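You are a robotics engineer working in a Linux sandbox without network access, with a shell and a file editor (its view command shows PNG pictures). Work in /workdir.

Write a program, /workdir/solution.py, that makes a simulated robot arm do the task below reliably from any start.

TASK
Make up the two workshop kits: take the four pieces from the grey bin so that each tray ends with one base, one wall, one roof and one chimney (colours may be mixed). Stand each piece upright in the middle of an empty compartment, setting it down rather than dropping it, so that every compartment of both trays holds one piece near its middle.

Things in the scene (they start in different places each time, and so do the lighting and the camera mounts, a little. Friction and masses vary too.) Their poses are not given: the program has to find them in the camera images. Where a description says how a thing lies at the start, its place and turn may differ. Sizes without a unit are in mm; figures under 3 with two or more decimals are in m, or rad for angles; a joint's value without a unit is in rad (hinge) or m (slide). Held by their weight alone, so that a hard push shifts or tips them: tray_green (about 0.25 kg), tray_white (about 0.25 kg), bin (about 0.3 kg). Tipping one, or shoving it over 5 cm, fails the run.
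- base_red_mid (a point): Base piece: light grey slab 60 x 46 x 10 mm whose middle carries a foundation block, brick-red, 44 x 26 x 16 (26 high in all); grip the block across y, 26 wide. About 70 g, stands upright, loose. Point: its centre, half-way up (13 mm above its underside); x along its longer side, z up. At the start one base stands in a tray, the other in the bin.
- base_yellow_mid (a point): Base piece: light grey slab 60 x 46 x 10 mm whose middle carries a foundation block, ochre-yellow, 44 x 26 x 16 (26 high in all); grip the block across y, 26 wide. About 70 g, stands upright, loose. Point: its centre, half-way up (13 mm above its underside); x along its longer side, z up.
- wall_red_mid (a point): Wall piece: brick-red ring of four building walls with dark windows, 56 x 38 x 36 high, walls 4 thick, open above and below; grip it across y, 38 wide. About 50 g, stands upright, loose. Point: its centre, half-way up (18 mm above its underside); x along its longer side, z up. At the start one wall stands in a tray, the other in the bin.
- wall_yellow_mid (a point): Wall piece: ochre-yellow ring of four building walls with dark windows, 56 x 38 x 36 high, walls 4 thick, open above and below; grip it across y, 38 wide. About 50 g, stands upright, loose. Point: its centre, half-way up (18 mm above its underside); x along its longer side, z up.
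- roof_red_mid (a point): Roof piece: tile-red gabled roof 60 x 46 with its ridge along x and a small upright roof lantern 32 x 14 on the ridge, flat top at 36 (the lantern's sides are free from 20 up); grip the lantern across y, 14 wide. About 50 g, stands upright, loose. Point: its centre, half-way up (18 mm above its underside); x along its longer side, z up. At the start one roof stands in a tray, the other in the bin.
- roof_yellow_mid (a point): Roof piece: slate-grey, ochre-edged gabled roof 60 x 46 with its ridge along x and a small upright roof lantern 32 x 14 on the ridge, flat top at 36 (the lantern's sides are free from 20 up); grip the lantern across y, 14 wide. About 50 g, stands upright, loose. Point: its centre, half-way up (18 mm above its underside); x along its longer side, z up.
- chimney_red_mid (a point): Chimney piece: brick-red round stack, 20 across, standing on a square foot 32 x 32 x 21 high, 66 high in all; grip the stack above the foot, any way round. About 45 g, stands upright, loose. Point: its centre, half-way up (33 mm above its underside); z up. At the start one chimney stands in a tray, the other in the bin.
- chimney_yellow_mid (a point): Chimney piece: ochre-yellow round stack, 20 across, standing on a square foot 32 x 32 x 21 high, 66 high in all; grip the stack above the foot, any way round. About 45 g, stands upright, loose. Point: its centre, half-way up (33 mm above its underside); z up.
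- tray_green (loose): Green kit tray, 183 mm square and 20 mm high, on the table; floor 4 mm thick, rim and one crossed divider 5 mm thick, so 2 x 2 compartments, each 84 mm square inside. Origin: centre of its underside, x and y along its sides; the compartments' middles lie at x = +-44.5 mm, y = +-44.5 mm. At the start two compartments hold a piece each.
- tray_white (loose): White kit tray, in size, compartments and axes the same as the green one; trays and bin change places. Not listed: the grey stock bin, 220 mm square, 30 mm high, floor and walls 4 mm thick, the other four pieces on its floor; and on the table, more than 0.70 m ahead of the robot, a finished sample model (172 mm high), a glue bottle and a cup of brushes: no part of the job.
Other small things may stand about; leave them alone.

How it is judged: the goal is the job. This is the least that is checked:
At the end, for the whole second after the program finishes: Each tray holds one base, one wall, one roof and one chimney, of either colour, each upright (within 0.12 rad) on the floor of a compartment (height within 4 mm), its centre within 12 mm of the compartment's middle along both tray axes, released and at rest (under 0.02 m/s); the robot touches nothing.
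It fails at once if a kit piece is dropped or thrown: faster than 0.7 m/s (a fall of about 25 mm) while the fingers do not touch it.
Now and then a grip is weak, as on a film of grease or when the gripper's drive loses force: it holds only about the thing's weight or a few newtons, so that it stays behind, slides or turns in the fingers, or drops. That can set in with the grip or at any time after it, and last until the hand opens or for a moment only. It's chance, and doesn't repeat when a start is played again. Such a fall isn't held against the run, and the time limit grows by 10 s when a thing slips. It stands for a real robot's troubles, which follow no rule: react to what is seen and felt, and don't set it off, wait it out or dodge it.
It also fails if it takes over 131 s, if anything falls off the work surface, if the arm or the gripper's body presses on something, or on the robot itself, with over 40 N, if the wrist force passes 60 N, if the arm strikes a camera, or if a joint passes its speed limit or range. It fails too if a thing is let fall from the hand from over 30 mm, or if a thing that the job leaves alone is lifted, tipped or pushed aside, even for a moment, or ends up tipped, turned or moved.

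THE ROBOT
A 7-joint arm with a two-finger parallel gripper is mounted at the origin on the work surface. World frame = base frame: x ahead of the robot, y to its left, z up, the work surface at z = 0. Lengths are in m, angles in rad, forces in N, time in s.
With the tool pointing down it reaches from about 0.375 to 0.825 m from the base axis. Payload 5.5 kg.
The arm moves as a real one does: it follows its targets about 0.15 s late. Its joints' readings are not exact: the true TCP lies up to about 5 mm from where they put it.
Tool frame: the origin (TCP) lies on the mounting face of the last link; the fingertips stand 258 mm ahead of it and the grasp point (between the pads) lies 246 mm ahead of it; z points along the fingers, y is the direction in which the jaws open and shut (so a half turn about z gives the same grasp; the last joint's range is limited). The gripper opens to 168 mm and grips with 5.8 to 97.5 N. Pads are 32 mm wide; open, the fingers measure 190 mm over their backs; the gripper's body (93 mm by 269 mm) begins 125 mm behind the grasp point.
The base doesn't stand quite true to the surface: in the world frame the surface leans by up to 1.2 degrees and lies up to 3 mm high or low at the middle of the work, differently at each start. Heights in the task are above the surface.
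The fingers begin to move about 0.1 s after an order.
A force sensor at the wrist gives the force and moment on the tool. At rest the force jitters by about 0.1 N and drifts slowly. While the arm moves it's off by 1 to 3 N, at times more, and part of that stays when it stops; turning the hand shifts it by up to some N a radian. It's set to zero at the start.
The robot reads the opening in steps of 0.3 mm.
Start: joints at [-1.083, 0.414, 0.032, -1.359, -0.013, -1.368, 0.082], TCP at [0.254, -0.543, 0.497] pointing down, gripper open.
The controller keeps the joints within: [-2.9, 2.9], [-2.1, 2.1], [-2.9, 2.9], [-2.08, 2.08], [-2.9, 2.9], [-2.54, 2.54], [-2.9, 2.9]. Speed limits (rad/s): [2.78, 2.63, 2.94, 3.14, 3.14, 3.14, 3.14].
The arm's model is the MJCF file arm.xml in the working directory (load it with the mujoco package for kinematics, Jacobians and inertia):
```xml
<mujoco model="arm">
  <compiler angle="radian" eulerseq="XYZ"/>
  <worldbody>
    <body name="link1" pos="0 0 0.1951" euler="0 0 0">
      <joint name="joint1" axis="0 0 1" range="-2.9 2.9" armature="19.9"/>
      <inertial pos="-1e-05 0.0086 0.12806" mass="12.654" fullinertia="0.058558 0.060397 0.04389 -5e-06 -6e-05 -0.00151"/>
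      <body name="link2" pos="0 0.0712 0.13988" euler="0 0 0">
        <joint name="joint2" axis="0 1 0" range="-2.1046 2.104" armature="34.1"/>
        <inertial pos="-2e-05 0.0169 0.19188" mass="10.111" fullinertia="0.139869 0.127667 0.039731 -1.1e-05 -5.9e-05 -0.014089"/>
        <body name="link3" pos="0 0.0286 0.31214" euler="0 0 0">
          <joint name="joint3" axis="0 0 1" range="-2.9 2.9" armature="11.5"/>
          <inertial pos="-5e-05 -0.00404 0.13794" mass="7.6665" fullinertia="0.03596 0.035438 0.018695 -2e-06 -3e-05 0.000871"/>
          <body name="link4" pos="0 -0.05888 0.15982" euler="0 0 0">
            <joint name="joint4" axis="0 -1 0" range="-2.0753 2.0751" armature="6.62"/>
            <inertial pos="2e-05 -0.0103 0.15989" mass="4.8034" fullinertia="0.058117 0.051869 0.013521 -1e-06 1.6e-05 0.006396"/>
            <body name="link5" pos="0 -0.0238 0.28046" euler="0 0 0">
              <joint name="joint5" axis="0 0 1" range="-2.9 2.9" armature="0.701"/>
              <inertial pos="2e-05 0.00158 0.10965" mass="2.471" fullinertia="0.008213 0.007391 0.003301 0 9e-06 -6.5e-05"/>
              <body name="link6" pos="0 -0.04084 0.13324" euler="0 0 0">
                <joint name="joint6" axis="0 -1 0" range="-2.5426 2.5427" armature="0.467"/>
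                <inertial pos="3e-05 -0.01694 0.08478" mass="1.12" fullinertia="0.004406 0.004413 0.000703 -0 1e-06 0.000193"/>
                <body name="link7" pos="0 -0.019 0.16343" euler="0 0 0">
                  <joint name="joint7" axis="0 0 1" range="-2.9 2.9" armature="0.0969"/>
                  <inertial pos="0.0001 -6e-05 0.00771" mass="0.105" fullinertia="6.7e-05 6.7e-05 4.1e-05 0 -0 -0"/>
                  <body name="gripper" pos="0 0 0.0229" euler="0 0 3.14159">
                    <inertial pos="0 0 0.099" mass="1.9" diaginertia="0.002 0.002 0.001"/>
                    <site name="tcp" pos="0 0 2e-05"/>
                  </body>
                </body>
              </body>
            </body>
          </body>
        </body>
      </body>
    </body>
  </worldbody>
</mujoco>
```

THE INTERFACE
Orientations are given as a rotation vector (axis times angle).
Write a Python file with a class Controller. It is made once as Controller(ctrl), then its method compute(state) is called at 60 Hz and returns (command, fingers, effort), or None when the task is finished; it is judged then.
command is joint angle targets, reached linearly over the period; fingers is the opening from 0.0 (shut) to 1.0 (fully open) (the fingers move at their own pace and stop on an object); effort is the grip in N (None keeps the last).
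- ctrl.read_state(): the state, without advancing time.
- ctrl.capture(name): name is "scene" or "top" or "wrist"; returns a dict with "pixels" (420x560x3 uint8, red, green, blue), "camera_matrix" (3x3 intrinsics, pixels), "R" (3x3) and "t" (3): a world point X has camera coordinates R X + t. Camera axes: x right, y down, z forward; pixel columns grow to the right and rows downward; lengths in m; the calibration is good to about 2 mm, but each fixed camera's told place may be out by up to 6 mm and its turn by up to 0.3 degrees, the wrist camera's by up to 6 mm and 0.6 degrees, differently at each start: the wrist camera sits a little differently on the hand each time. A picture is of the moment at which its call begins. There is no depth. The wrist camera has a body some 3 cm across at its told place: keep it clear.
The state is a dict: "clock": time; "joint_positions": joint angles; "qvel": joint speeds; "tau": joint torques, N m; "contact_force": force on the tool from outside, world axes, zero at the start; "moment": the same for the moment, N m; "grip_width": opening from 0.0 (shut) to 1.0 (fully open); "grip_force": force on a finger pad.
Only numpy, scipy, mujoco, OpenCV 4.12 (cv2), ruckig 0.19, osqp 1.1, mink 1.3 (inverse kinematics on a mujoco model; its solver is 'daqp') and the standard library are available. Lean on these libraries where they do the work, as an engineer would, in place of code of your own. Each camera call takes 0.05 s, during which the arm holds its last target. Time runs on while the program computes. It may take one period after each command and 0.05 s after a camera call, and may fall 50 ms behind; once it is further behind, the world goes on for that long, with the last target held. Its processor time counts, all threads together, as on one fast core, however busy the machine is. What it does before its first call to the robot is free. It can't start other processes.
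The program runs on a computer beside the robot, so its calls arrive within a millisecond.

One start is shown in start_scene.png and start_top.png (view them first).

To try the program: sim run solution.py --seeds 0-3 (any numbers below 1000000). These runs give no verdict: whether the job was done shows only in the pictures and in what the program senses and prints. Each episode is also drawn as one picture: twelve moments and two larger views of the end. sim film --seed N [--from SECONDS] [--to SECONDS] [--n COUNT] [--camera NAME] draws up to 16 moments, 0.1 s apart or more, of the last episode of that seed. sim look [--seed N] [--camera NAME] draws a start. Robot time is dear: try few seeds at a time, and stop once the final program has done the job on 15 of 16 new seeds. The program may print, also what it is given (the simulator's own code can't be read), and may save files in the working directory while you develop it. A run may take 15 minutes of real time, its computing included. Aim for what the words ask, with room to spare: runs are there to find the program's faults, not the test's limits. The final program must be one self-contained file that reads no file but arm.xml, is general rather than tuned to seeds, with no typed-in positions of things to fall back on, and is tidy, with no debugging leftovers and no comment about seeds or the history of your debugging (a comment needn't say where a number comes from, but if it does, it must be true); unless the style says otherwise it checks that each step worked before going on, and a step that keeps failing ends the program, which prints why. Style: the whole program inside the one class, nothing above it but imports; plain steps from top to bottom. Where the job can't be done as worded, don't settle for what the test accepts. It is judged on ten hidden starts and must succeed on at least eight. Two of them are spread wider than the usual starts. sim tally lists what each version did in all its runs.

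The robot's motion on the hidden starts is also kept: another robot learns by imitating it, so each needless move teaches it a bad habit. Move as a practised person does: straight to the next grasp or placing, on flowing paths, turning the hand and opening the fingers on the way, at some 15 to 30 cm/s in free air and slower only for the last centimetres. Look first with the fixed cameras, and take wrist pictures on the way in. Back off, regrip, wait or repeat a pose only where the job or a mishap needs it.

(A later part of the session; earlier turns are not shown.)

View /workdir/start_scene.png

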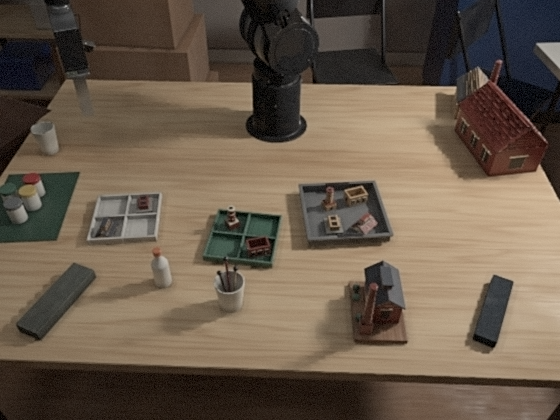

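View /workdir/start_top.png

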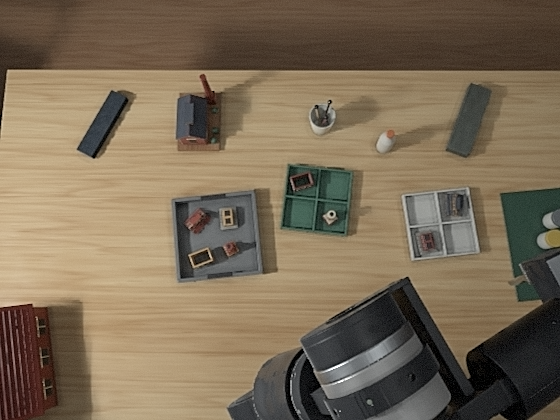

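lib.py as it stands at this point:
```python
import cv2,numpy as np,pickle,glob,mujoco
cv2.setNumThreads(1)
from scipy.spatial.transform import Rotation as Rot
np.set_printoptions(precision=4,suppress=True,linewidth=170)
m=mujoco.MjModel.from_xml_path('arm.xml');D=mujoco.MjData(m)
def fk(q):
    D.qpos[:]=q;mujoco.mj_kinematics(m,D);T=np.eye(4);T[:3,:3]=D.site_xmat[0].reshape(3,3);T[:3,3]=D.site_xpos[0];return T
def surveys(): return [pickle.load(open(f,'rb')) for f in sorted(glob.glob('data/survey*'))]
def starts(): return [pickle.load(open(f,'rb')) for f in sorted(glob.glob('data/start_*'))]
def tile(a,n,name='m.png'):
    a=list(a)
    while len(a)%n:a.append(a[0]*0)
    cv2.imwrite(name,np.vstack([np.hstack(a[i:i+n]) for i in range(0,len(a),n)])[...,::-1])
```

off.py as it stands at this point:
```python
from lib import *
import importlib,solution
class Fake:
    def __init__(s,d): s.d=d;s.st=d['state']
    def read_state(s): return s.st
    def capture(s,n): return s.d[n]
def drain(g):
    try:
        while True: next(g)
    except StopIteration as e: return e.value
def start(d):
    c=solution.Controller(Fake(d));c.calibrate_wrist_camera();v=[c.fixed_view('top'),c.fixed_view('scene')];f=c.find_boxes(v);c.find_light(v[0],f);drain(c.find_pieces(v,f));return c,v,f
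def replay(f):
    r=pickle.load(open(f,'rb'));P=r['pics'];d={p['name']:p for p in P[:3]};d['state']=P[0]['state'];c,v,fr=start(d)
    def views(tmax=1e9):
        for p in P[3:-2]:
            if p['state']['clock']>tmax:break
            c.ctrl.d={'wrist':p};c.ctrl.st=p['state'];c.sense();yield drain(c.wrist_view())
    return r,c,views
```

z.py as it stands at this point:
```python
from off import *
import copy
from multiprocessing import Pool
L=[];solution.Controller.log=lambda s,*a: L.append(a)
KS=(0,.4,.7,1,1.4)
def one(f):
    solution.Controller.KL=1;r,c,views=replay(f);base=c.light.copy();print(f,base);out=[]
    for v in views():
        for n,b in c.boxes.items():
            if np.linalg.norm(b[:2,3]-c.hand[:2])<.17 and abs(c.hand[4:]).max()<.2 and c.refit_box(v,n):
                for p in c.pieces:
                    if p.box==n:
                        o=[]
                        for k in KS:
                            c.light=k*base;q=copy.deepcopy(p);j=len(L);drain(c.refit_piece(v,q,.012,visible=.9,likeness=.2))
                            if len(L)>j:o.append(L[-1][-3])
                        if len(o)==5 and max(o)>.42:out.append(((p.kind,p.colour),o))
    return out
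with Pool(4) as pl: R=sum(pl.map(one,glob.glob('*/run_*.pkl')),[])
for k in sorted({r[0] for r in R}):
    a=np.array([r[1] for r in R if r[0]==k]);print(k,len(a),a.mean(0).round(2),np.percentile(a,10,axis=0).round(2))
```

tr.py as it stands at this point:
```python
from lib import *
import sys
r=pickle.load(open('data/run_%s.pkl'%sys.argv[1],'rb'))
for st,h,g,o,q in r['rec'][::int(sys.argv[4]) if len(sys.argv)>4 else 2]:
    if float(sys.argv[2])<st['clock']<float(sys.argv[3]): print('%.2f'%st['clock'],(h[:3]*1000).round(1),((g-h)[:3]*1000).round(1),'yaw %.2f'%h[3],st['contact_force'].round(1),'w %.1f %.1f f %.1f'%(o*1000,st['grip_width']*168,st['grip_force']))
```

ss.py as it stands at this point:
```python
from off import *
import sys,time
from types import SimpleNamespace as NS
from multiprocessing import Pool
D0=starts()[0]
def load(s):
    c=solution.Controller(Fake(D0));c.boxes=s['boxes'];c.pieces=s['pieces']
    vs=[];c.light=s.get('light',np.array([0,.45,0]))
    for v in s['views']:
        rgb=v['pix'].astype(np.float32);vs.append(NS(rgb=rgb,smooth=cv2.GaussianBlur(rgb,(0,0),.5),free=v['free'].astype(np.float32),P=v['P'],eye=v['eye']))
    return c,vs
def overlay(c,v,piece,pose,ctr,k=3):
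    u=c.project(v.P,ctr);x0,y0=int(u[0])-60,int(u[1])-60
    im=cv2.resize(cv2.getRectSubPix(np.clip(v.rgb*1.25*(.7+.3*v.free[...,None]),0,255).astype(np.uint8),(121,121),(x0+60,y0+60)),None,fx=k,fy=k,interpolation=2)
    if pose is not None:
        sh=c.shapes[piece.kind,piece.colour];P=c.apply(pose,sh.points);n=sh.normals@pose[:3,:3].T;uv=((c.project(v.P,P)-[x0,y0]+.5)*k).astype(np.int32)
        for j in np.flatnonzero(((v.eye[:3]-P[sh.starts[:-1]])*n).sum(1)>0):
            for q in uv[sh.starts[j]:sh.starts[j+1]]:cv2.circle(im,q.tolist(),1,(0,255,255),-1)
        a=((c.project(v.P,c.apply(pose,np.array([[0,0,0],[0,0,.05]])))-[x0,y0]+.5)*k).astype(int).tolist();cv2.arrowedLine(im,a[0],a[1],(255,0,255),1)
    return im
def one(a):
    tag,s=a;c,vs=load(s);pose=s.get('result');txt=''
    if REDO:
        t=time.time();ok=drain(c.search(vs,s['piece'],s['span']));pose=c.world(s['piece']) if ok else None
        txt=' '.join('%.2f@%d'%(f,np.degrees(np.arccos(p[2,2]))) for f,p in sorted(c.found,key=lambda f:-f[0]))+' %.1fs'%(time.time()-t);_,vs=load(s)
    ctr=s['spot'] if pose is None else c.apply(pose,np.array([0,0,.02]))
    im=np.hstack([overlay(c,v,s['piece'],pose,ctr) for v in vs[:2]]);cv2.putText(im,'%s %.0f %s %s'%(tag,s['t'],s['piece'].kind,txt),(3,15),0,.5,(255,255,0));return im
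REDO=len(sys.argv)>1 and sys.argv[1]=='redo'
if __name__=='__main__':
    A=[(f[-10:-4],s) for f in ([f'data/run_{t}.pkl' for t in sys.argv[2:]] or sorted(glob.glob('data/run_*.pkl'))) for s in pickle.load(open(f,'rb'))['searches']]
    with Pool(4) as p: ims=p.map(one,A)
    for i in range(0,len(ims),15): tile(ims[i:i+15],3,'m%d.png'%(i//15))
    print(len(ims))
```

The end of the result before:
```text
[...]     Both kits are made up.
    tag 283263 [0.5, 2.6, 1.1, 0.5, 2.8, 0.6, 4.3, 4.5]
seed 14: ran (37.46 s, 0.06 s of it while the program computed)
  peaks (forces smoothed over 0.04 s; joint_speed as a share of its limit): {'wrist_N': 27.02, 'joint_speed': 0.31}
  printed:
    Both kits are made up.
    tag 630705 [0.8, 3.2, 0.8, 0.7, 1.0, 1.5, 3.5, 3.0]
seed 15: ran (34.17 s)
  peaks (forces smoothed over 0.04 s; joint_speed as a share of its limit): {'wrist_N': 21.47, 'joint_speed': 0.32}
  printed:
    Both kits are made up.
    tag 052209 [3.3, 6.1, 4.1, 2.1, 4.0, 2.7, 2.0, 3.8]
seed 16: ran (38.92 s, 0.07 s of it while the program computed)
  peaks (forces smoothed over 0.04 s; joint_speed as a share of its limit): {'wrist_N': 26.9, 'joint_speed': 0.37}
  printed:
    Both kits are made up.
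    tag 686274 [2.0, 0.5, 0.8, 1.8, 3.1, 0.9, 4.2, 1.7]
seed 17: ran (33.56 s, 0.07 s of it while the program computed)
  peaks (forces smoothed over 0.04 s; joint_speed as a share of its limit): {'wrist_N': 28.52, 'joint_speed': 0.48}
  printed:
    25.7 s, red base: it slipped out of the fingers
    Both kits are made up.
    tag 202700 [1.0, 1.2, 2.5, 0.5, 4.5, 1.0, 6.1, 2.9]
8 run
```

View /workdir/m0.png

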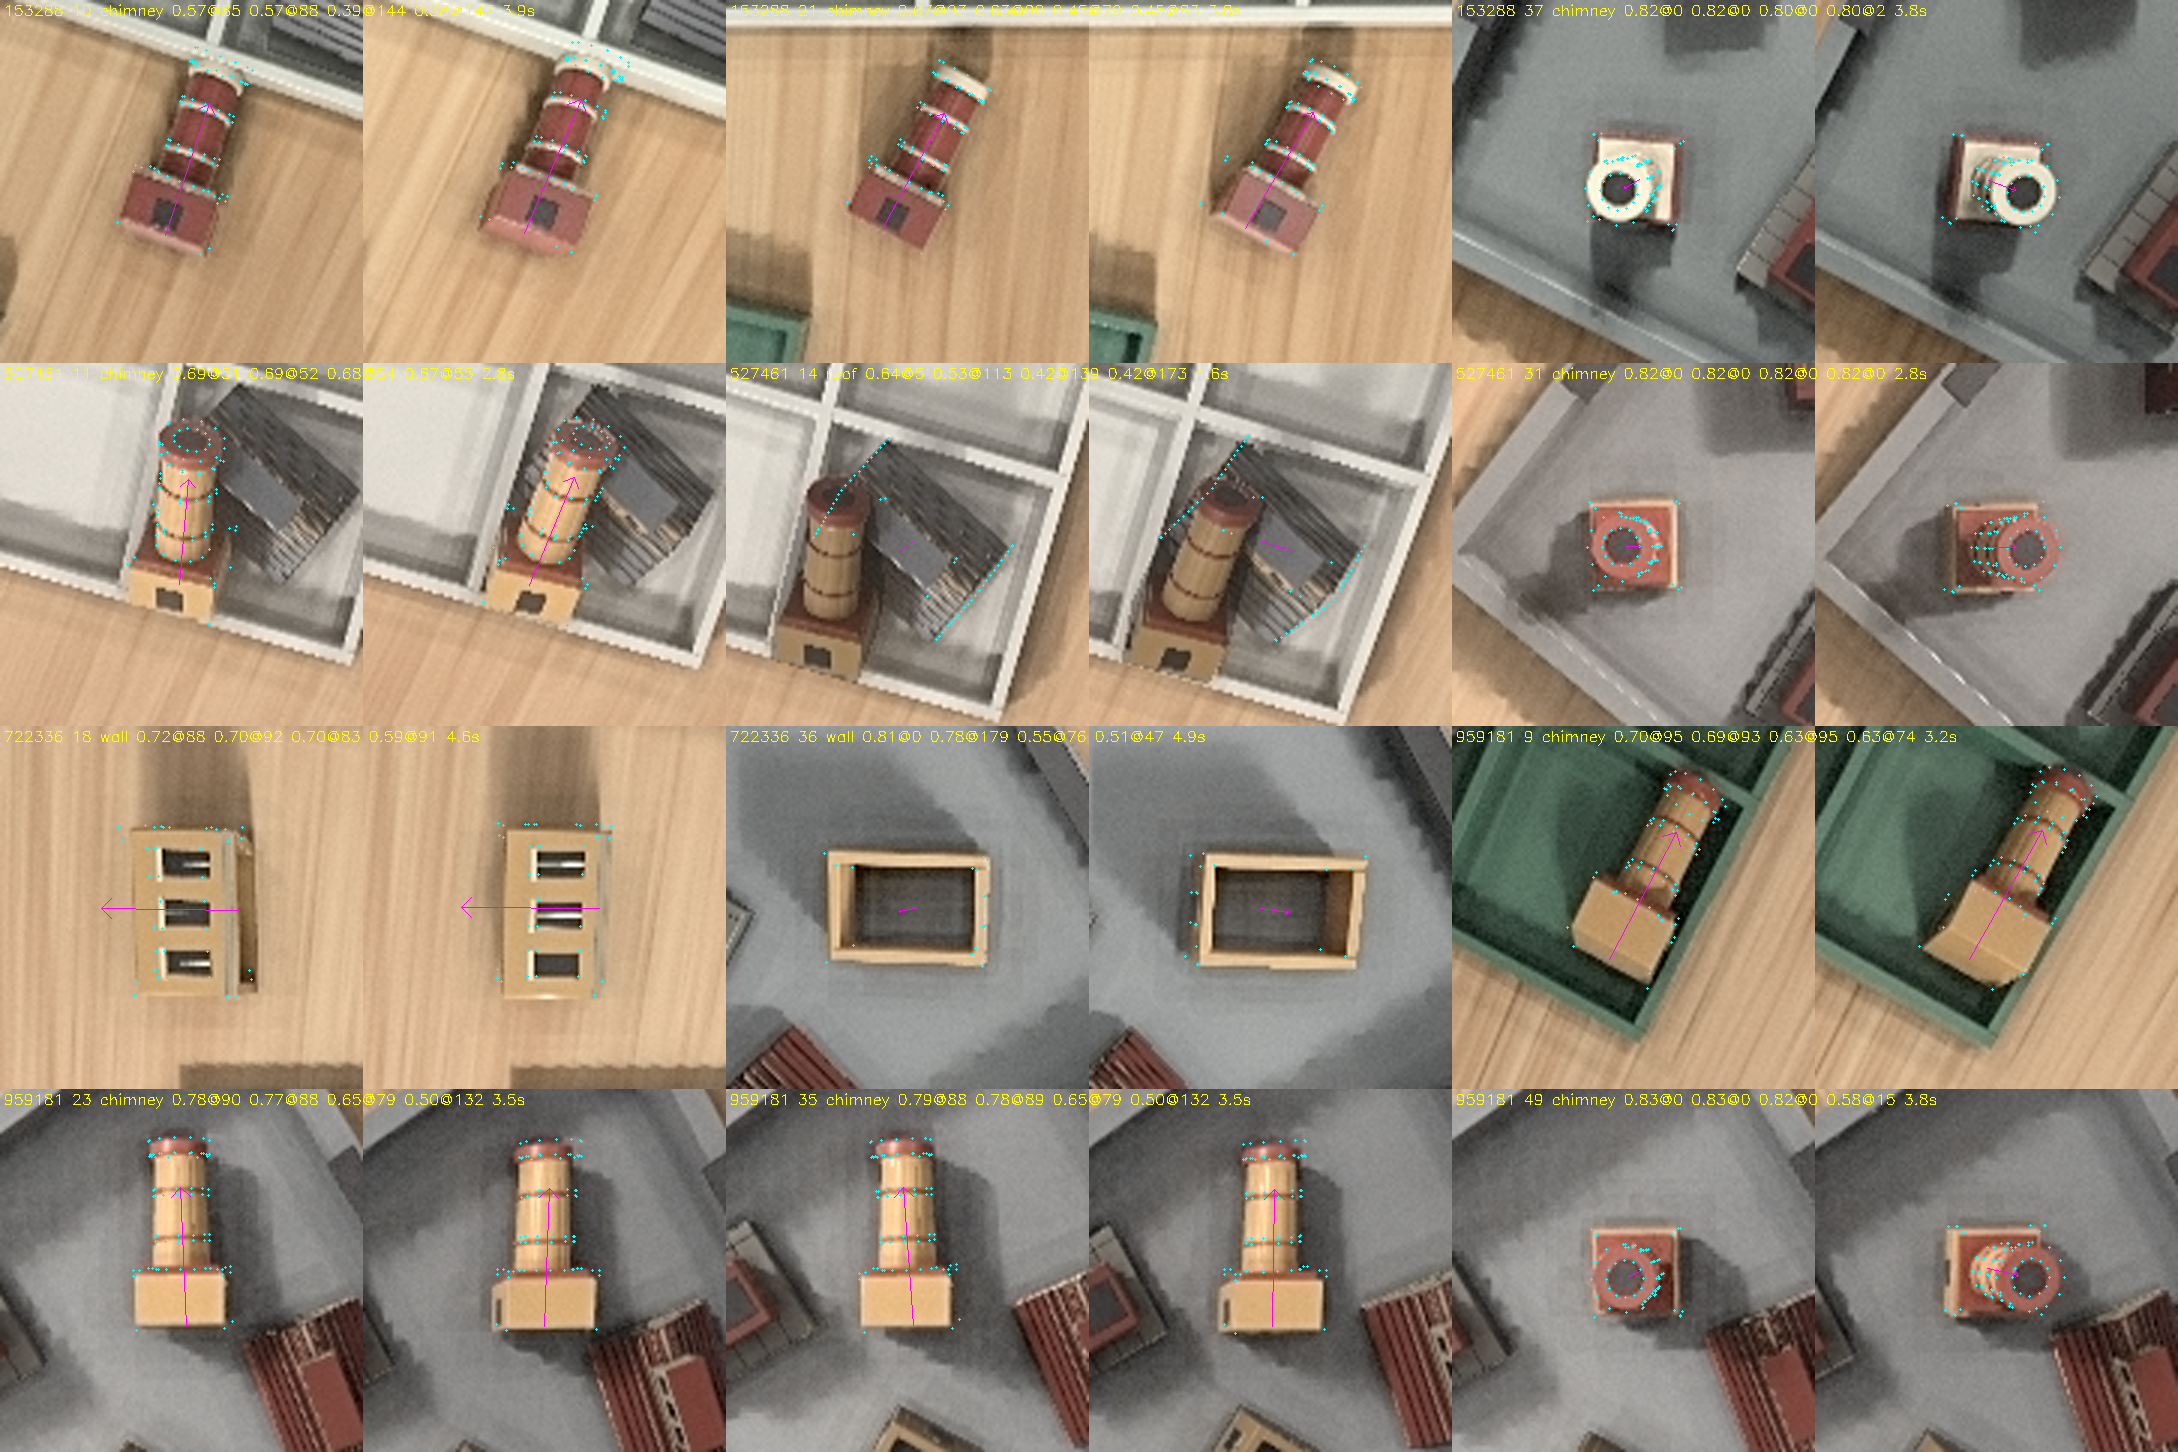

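```bash
cd /workdir; for t in 888589 052209; do grep -v "box\|calib" data/run_$t.txt | sed -n 9,20p | cut -c1-140; done; grep -h touch data/run_*.txt | awk '{printf $3" "}'; cat > pl.py <<'E'
from lib import *
import sys
out=[]
for t in sys.argv[1:]:
    r=pickle.load(open(f'data/run_{t}.pkl','rb'));T=np.array([x[0]['clock'] for x in r['rec']]);H=np.array([x[1] for x in r['rec']]);W=np.array([x[0]['grip_width'] for x in r['rec']]);F=np.array([x[0]['contact_force'][2] for x in r['rec']])
    v=np.linalg.norm(H[4:,:3]-H[:-4,:3],axis=1)/(T[4:]-T[:-4]);im=np.full((330,2000,3),255,np.uint8);k=2000/T[-1]
    for y in(0,.1,.2,.3):cv2.line(im,(0,int(320-y*900)),(2000,int(320-y*900)),(200,200,200))
    for s in range(0,int(T[-1]),2):cv2.putText(im,str(s),(int(s*k),12),0,.4,(0,0,0))
    for x,y,c in((T[2:-2],v,(255,0,0)),(T,H[:,2],(0,0,255)),(T,W*.168,(0,160,0)),(T,F/100,(0,0,0)),(T,H[:,3]/20+.15,(200,0,200)),(T,np.hypot(H[:,4],H[:,5])/2,(0,200,200))):cv2.polylines(im,[np.c_[x*k,320-y*900].astype(np.int32)],False,c,1,cv2.LINE_AA)
    out.append(im)
tile(out,1)
E
python pl.py 888589 052209 283263 202700
```

View /workdir/m.png

```text
9.03 refit green [ 0.0004 -0.0009  0.0014] [ 0.4625  0.3943 -0.0051] [-0.115   0.0566] 1.02
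9.03 piece chimney red green [-0.9213  0.3889] [-45.1016  45.2318] fit 0.76 seen 0.88
9.03 grasp 0 0 0.04 0.01 10.00 [ 0.4982 -0.2484  0.022   0.3165 -0.0001 -0.0008]
11.62 refit bin [ 0.0001 -0.0047  0.0006] [ 0.4657 -0.2057 -0.0014] [-0.1056  0.0406] 1.00
11.68 piece wall yellow bin [ 0.618  -1.9021] [ 33.118  -49.4021] fit 0.79 seen 0.86
11.68 grasp 0 0 0.04 0.01 10.00 [ 0.4992 -0.2548  0.0226  0.3222 -0.0015 -0.0013]
14.97 refit white [0.0052 0.0049 0.0016] [0.6125 0.0938 0.0016] [-0.0029 -0.0004] 1.00
16.42 touch True -0.00
17.05 refit white [-0.0034 -0.0014 -0.0008] [0.609  0.0924 0.0008] [-0.0251 -0.0097] 1.02
17.12 piece wall yellow white [6.997  2.0105] [51.3088 47.1445] fit 0.72 seen 1.00
17.13 piece base red white [4.8677 1.3095] [ 44.8677 -43.6905] fit 0.75 seen 0.95
17.13 grasp 0 4 0.01 0.01 4.50 [ 0.4086 -0.2586  0.0265  1.2646  0.0001 -0.002 ]
7.50 piece chimney red white [ 3.136  -0.4065] [47.8005 43.9779] fit 0.60 seen 0.95
7.50 grasp 0 0 0.04 0.01 3.96 [ 0.5247 -0.3162  0.017  -1.7513  0.0045 -0.0018]
8.77 refit bin [-0.0037 -0.0043 -0.001 ] [ 0.4689 -0.3829 -0.0083] [ 0.1053 -0.4321] 1.00
8.83 piece wall red bin [-0.9511  0.309 ] [59.0489 55.309 ] fit 0.77 seen 1.00
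8.83 grasp 0 0 0.04 0.01 4.92 [ 0.5203 -0.3206  0.0161 -1.7545  0.0071 -0.0032]
11.98 refit white [ 0.0011  0.0027 -0.0034] [ 0.5535 -0.0326 -0.0026] [-0.5092 -0.2724] 0.74
13.42 touch False -0.01
14.05 refit white [ 0.0003 -0.002   0.0025] [ 0.5537 -0.0347 -0.0001] [-0.527  -0.3129] 0.99
14.12 piece wall red white [-0.0013  6.    ] [-44.6648 -38.4361] fit 0.67 seen 1.00
14.12 grasp 0 4 0.01 0.01 4.50 [ 0.521  -0.4343  0.0193 -3.0112 -0.0008 -0.0077]
15.55 refit bin [ 0.0029 -0.0015  0.0018] [ 0.4718 -0.3844 -0.0065] [-0.0377 -0.5151] 1.01
15.62 piece roof yellow bin [-1. -1.] [ 44.  -58.5] fit 0.61 seen 1.00
True False True True True True True True True True True True True True True True True True True True False True True True True True True True True True True True True True True
```

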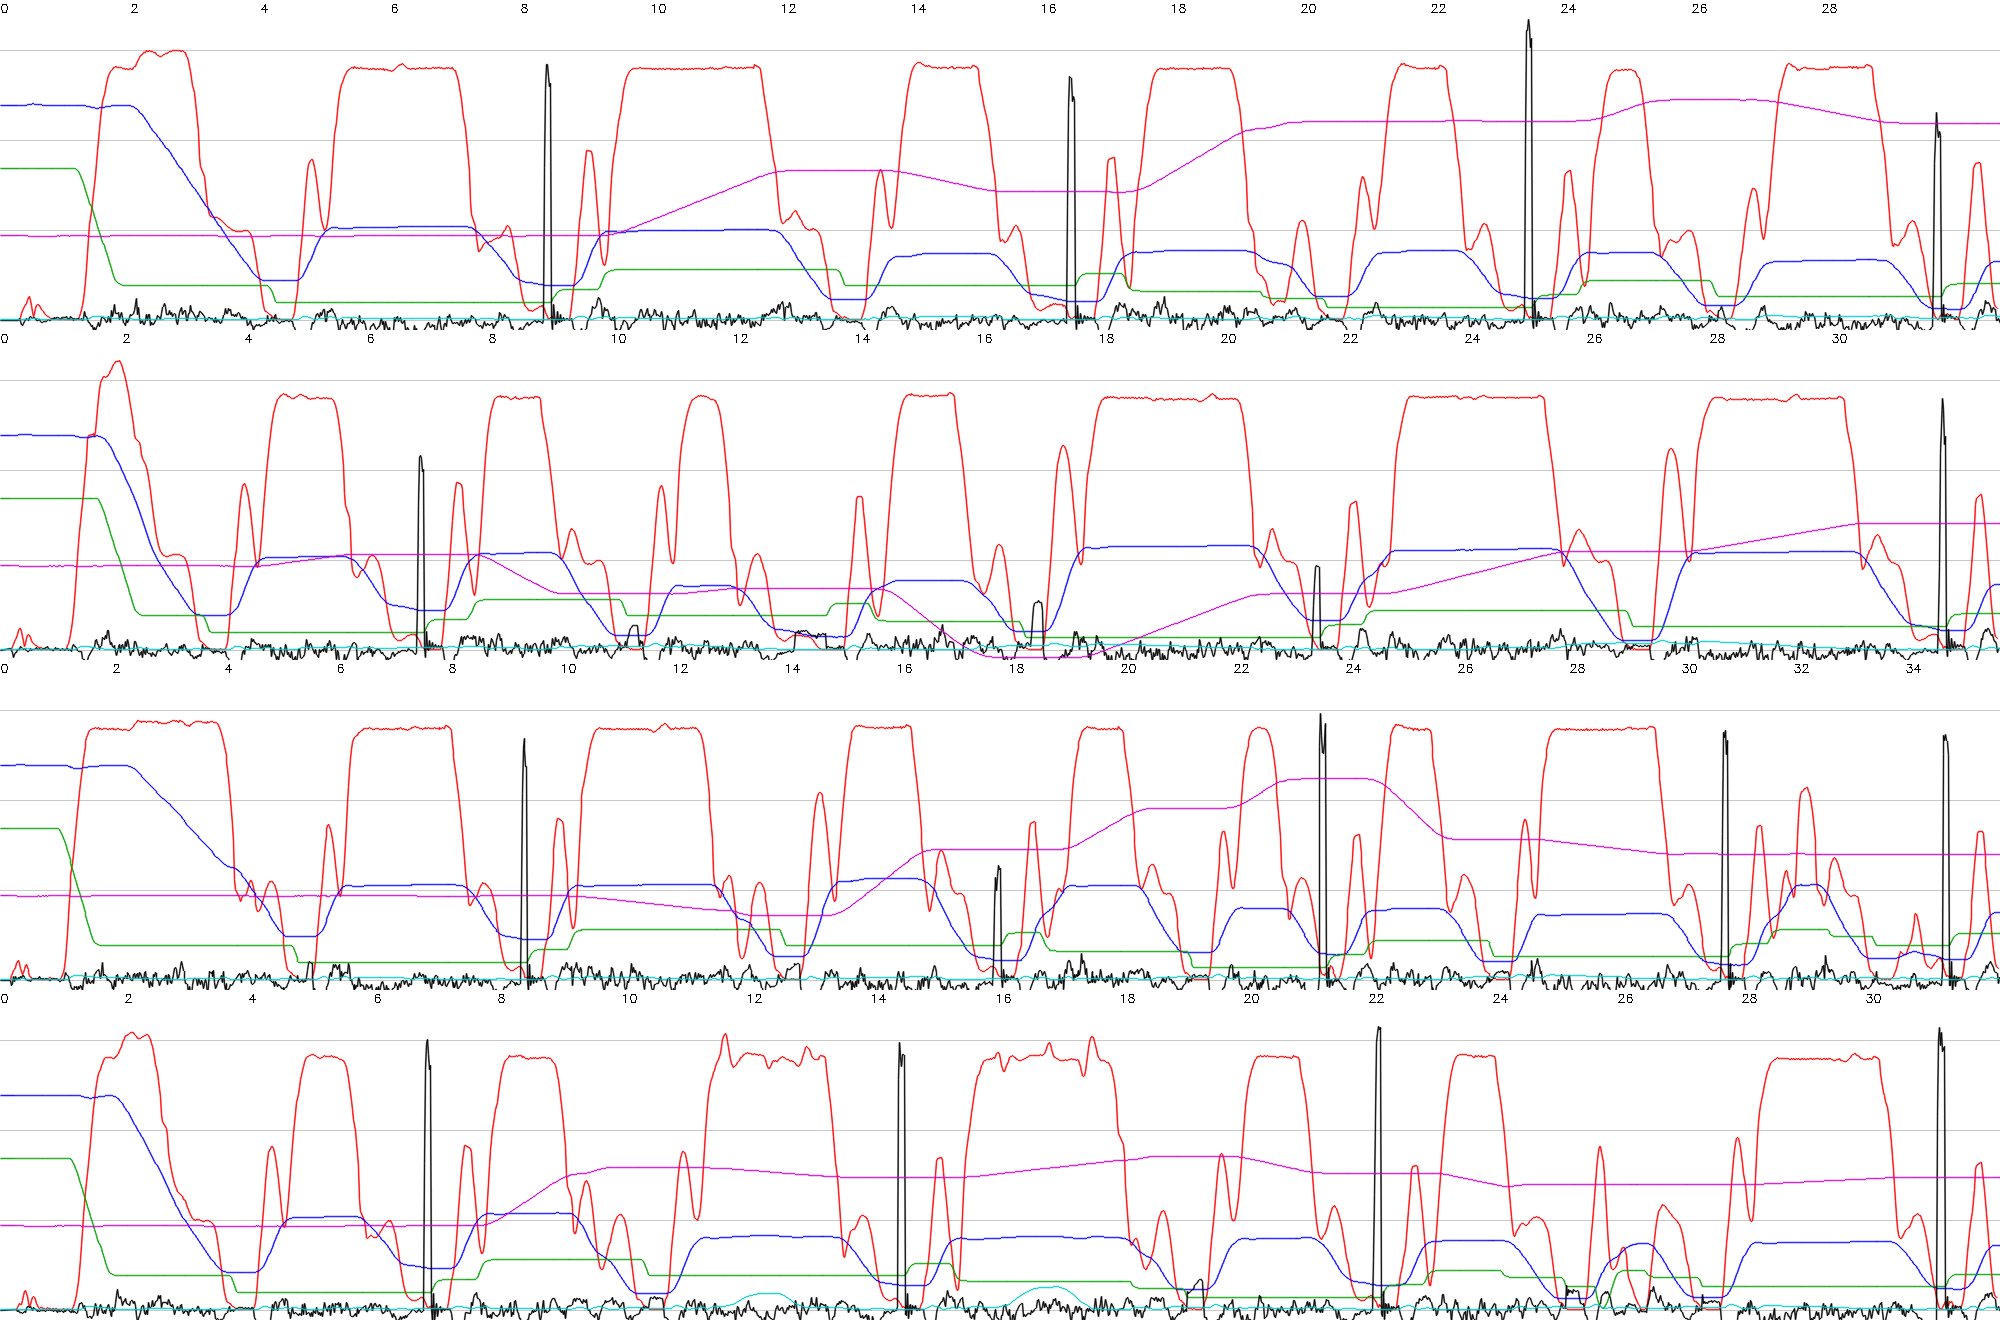

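```bash
cd /workdir; cat > z.py <<'E'
from off import *
from multiprocessing import Pool
TS=(-.005,0,.004,.008,.012,.016,.02,.025)
def one(f):
    r,c,views=replay(f);E={};rows=[]
    for v in views():
        st=c.state;T=fk(st['joint_positions']);P0=v.P.copy();e0=v.eye.copy()
        vel=(fk(st['joint_positions']+1e-3*st['qvel'])-T)[:3,3]/1e-3
        for n,b in list(c.boxes.items()):
            if np.linalg.norm(b[:2,3]-c.hand[:2])<.17 and c.refit_box(v,n):
                o=[]
                for t in TS:
                    M=T@np.linalg.inv(fk(st['joint_positions']-t*st['qvel']));v.P=P0@M;v.eye=np.linalg.inv(M)@e0
                    o.append(c.fit_box(v,n,c.boxes[n],[.02,.02,.01,.008,.008,.05],22)[0][:3,3])
                v.P=P0;v.eye=e0;E.setdefault(n,[]).append((o,vel,c.hand[3]))
    for n,l in E.items():
        a=np.array([x[0] for x in l]);a=a-a.mean(0);vv=np.array([x[1] for x in l]);rows+=list(zip(a,vv-vv.mean(0)))
    return rows
with Pool(4) as pl: R=sum(pl.map(one,glob.glob('data/run_*.pkl')),[])
A=np.array([r[0] for r in R]);V=np.array([r[1] for r in R])
for t,a in zip(TS,A.transpose(1,0,2)):print(t,(a.std(0)*1000).round(2),(abs(a).max(0)*1000).round(1))
print(np.linalg.lstsq(V,A[:,1],rcond=None)[0])
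E
export OMP_NUM_THREADS=1 OPENBLAS_NUM_THREADS=1; python z.py; python tr.py 052209 9.6 10.6 3; python tr.py 052209 16.3 17.2 3
```

```text
-0.005 [0.88 2.5  0.87] [3.2 9.7 3. ]
0 [0.79 2.4  0.76] [2.4 9.3 2.6]
0.004 [0.77 2.42 0.79] [ 2.2 10.   2.7]
0.008 [0.79 2.56 0.91] [ 2.  10.7  3.1]
0.012 [0.87 2.79 1.08] [ 2.6 11.4  3.5]
0.016 [0.97 3.1  1.29] [ 3.2 12.1  3.6]
0.02 [1.1  3.46 1.53] [ 3.7 12.8  4. ]
0.025 [1.28 3.95 1.85] [ 4.5 13.8  4.5]
[[ 0.0019  0.0009  0.0027]
 [ 0.0014  0.001  -0.0007]
 [ 0.0012 -0.005   0.0016]]
9.65 [ 520.2 -320.5   50.5] [  0.1  -0.2 -15.2] yaw -1.75 [ 0.4 -0.7  0.3] w 56.0 56.1 f 0.0
9.70 [ 520.4 -320.7   45.8] [ -0.1  -0.  -15.5] yaw -1.75 [ 1.1 -0.9  0.1] w 56.0 56.1 f 0.0
9.75 [ 520.5 -320.7   41. ] [ -0.2   0.  -15.6] yaw -1.75 [ 0.9 -1.6  0.4] w 56.0 56.1 f 0.0
9.80 [ 520.5 -320.7   36. ] [ -0.2   0.1 -15. ] yaw -1.75 [ 1.8 -1.2  0.2] w 56.0 56.1 f 0.0
9.85 [ 520.4 -320.6   31. ] [ -0.1   0.1 -13.1] yaw -1.75 [ 1.8 -0.5  0.5] w 56.0 56.1 f 0.0
9.90 [ 520.3 -320.6   26.2] [ 0.   0.  -9.7] yaw -1.75 [ 1.5 -0.9 -0.3] w 56.0 56.1 f 0.0
9.95 [ 519.9 -320.3   21.9] [ 0.4 -0.2 -5.8] yaw -1.75 [ 1.5 -0.6 -0.3] w 56.0 56.1 f 0.0
10.00 [ 519.5 -320.2   18.7] [ 0.8 -0.4 -2.6] yaw -1.75 [ 1.4 -0.3 -0.8] w 56.0 56.1 f 0.0
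10.05 [ 519.3 -320.1   16.7] [ 1.  -0.5 -0.6] yaw -1.75 [ 1.3 -0.6 -0.5] w 0.0 56.1 f 0.0
10.10 [ 519.5 -320.2   15.9] [ 0.8 -0.4  0.2] yaw -1.75 [ 0.8 -0.9  0.1] w 0.0 56.1 f 0.0
10.15 [ 519.9 -320.4   15.9] [ 0.4 -0.2  0.2] yaw -1.76 [ 1.  -1.2  0.8] w 0.0 56.1 f 0.0
10.20 [ 520.1 -320.5   15.9] [ 0.2 -0.1  0.2] yaw -1.75 [ 1.  -0.7  0.3] w 0.0 51.3 f 0.0
10.25 [ 520.2 -320.5   15.9] [ 0.  -0.   0.2] yaw -1.75 [ 0.9 -1.1  0.9] w 0.0 42.4 f 0.0
10.30 [ 520.4 -320.4   15.9] [-0.1 -0.2  0.2] yaw -1.75 [ 0.8 -1.1  1.5] w 0.0 38.2 f 15.0
10.35 [ 520.4 -320.3   15.9] [-0.2 -0.2  0.2] yaw -1.75 [ 0.6 -1.3  2.5] w 0.0 38.2 f 15.0
10.40 [ 520.4 -320.4   15.9] [-0.2 -0.2  0.5] yaw -1.75 [ 0.5 -1.2  2.7] w 0.0 38.2 f 15.0
10.45 [ 520.4 -320.3   15.9] [-0.1 -0.2  1.8] yaw -1.75 [ 0.5 -1.2  2.7] w 0.0 38.2 f 15.0
10.50 [ 520.4 -320.3   15.8] [-0.1 -0.2  4.9] yaw -1.75 [ 1.  -0.8  1.1] w 0.0 37.9 f 15.0
10.55 [ 520.4 -320.4   15.9] [-0.1 -0.2  9.8] yaw -1.75 [ 0.8 -0.7 -0.2] w 0.0 37.9 f 15.0
16.35 [ 523.1 -439.6   42.2] [ -0.8   1.9 -17.4] yaw -3.16 [ 0.8 -3.3  0.3] w 32.0 32.0 f 0.0
16.40 [ 522.5 -438.9   36.4] [ -0.2   1.3 -14.2] yaw -3.16 [ 0.2 -3.   0.1] w 32.0 32.0 f 0.0
16.45 [ 522.  -438.3   30.9] [ 0.3  0.7 -9.7] yaw -3.16 [ 0.8 -3.3 -1.2] w 32.0 32.0 f 0.0
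16.50 [ 521.5 -437.8   26.4] [ 0.9  0.2 -5.3] yaw -3.16 [-0.1 -3.2 -1.1] w 32.0 32.0 f 0.0
16.55 [ 521.1 -437.4   23.2] [ 1.2 -0.2 -2.1] yaw -3.16 [ 0.4 -3.5 -1.2] w 32.0 32.0 f 0.0
16.60 [ 521.1 -437.4   21.4] [ 1.2 -0.2 -0.3] yaw -3.16 [ 0.1 -4.1 -0.8] w 0.0 32.0 f 0.0
16.65 [ 521.4 -437.6   20.9] [ 0.9 -0.1  0.1] yaw -3.16 [ 0.5 -3.7 -0.1] w 0.0 32.0 f 0.0
16.70 [ 521.7 -437.8   20.9] [0.6 0.2 0.2] yaw -3.16 [ 0.6 -3.9  0.3] w 0.0 31.1 f 0.0
16.75 [ 521.9 -437.9   20.9] [0.4 0.3 0.2] yaw -3.16 [ 0.4 -3.7  0.3] w 0.0 24.7 f 0.0
16.80 [ 522.1 -437.9   20.9] [0.2 0.3 0.2] yaw -3.16 [ 0.6 -3.6  0.4] w 0.0 15.1 f 0.0
16.85 [ 522.2 -437.9   20.9] [0.2 0.3 0.2] yaw -3.16 [ 0.4 -3.8  0.7] w 0.0 14.0 f 15.0
16.90 [ 522.2 -438.    20.9] [0.1 0.4 0.2] yaw -3.16 [ 0.5 -4.2  1.6] w 0.0 14.0 f 15.0
16.95 [ 522.2 -438.    20.9] [0.1 0.4 0.8] yaw -3.16 [ 0.5 -3.8  5.2] w 0.0 14.0 f 15.0
17.00 [ 522.2 -438.    20.9] [0.1 0.4 2.5] yaw -3.16 [ 0.6 -3.7  5.3] w 0.0 14.0 f 15.0
17.05 [ 522.2 -438.    20.9] [0.2 0.4 6.2] yaw -3.16 [ 0.4 -3.7  5.3] w 0.0 14.0 f 15.0
17.10 [ 522.2 -438.    20.9] [ 0.1  0.4 11.9] yaw -3.16 [ 0.6 -3.8 -0.1] w 0.0 14.0 f 15.0
17.15 [ 522.  -437.8   21.6] [ 0.3  0.2 18.8] yaw -3.16 [ 1.9 -4.6 -1. ] w 0.0 14.0 f 15.0
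```

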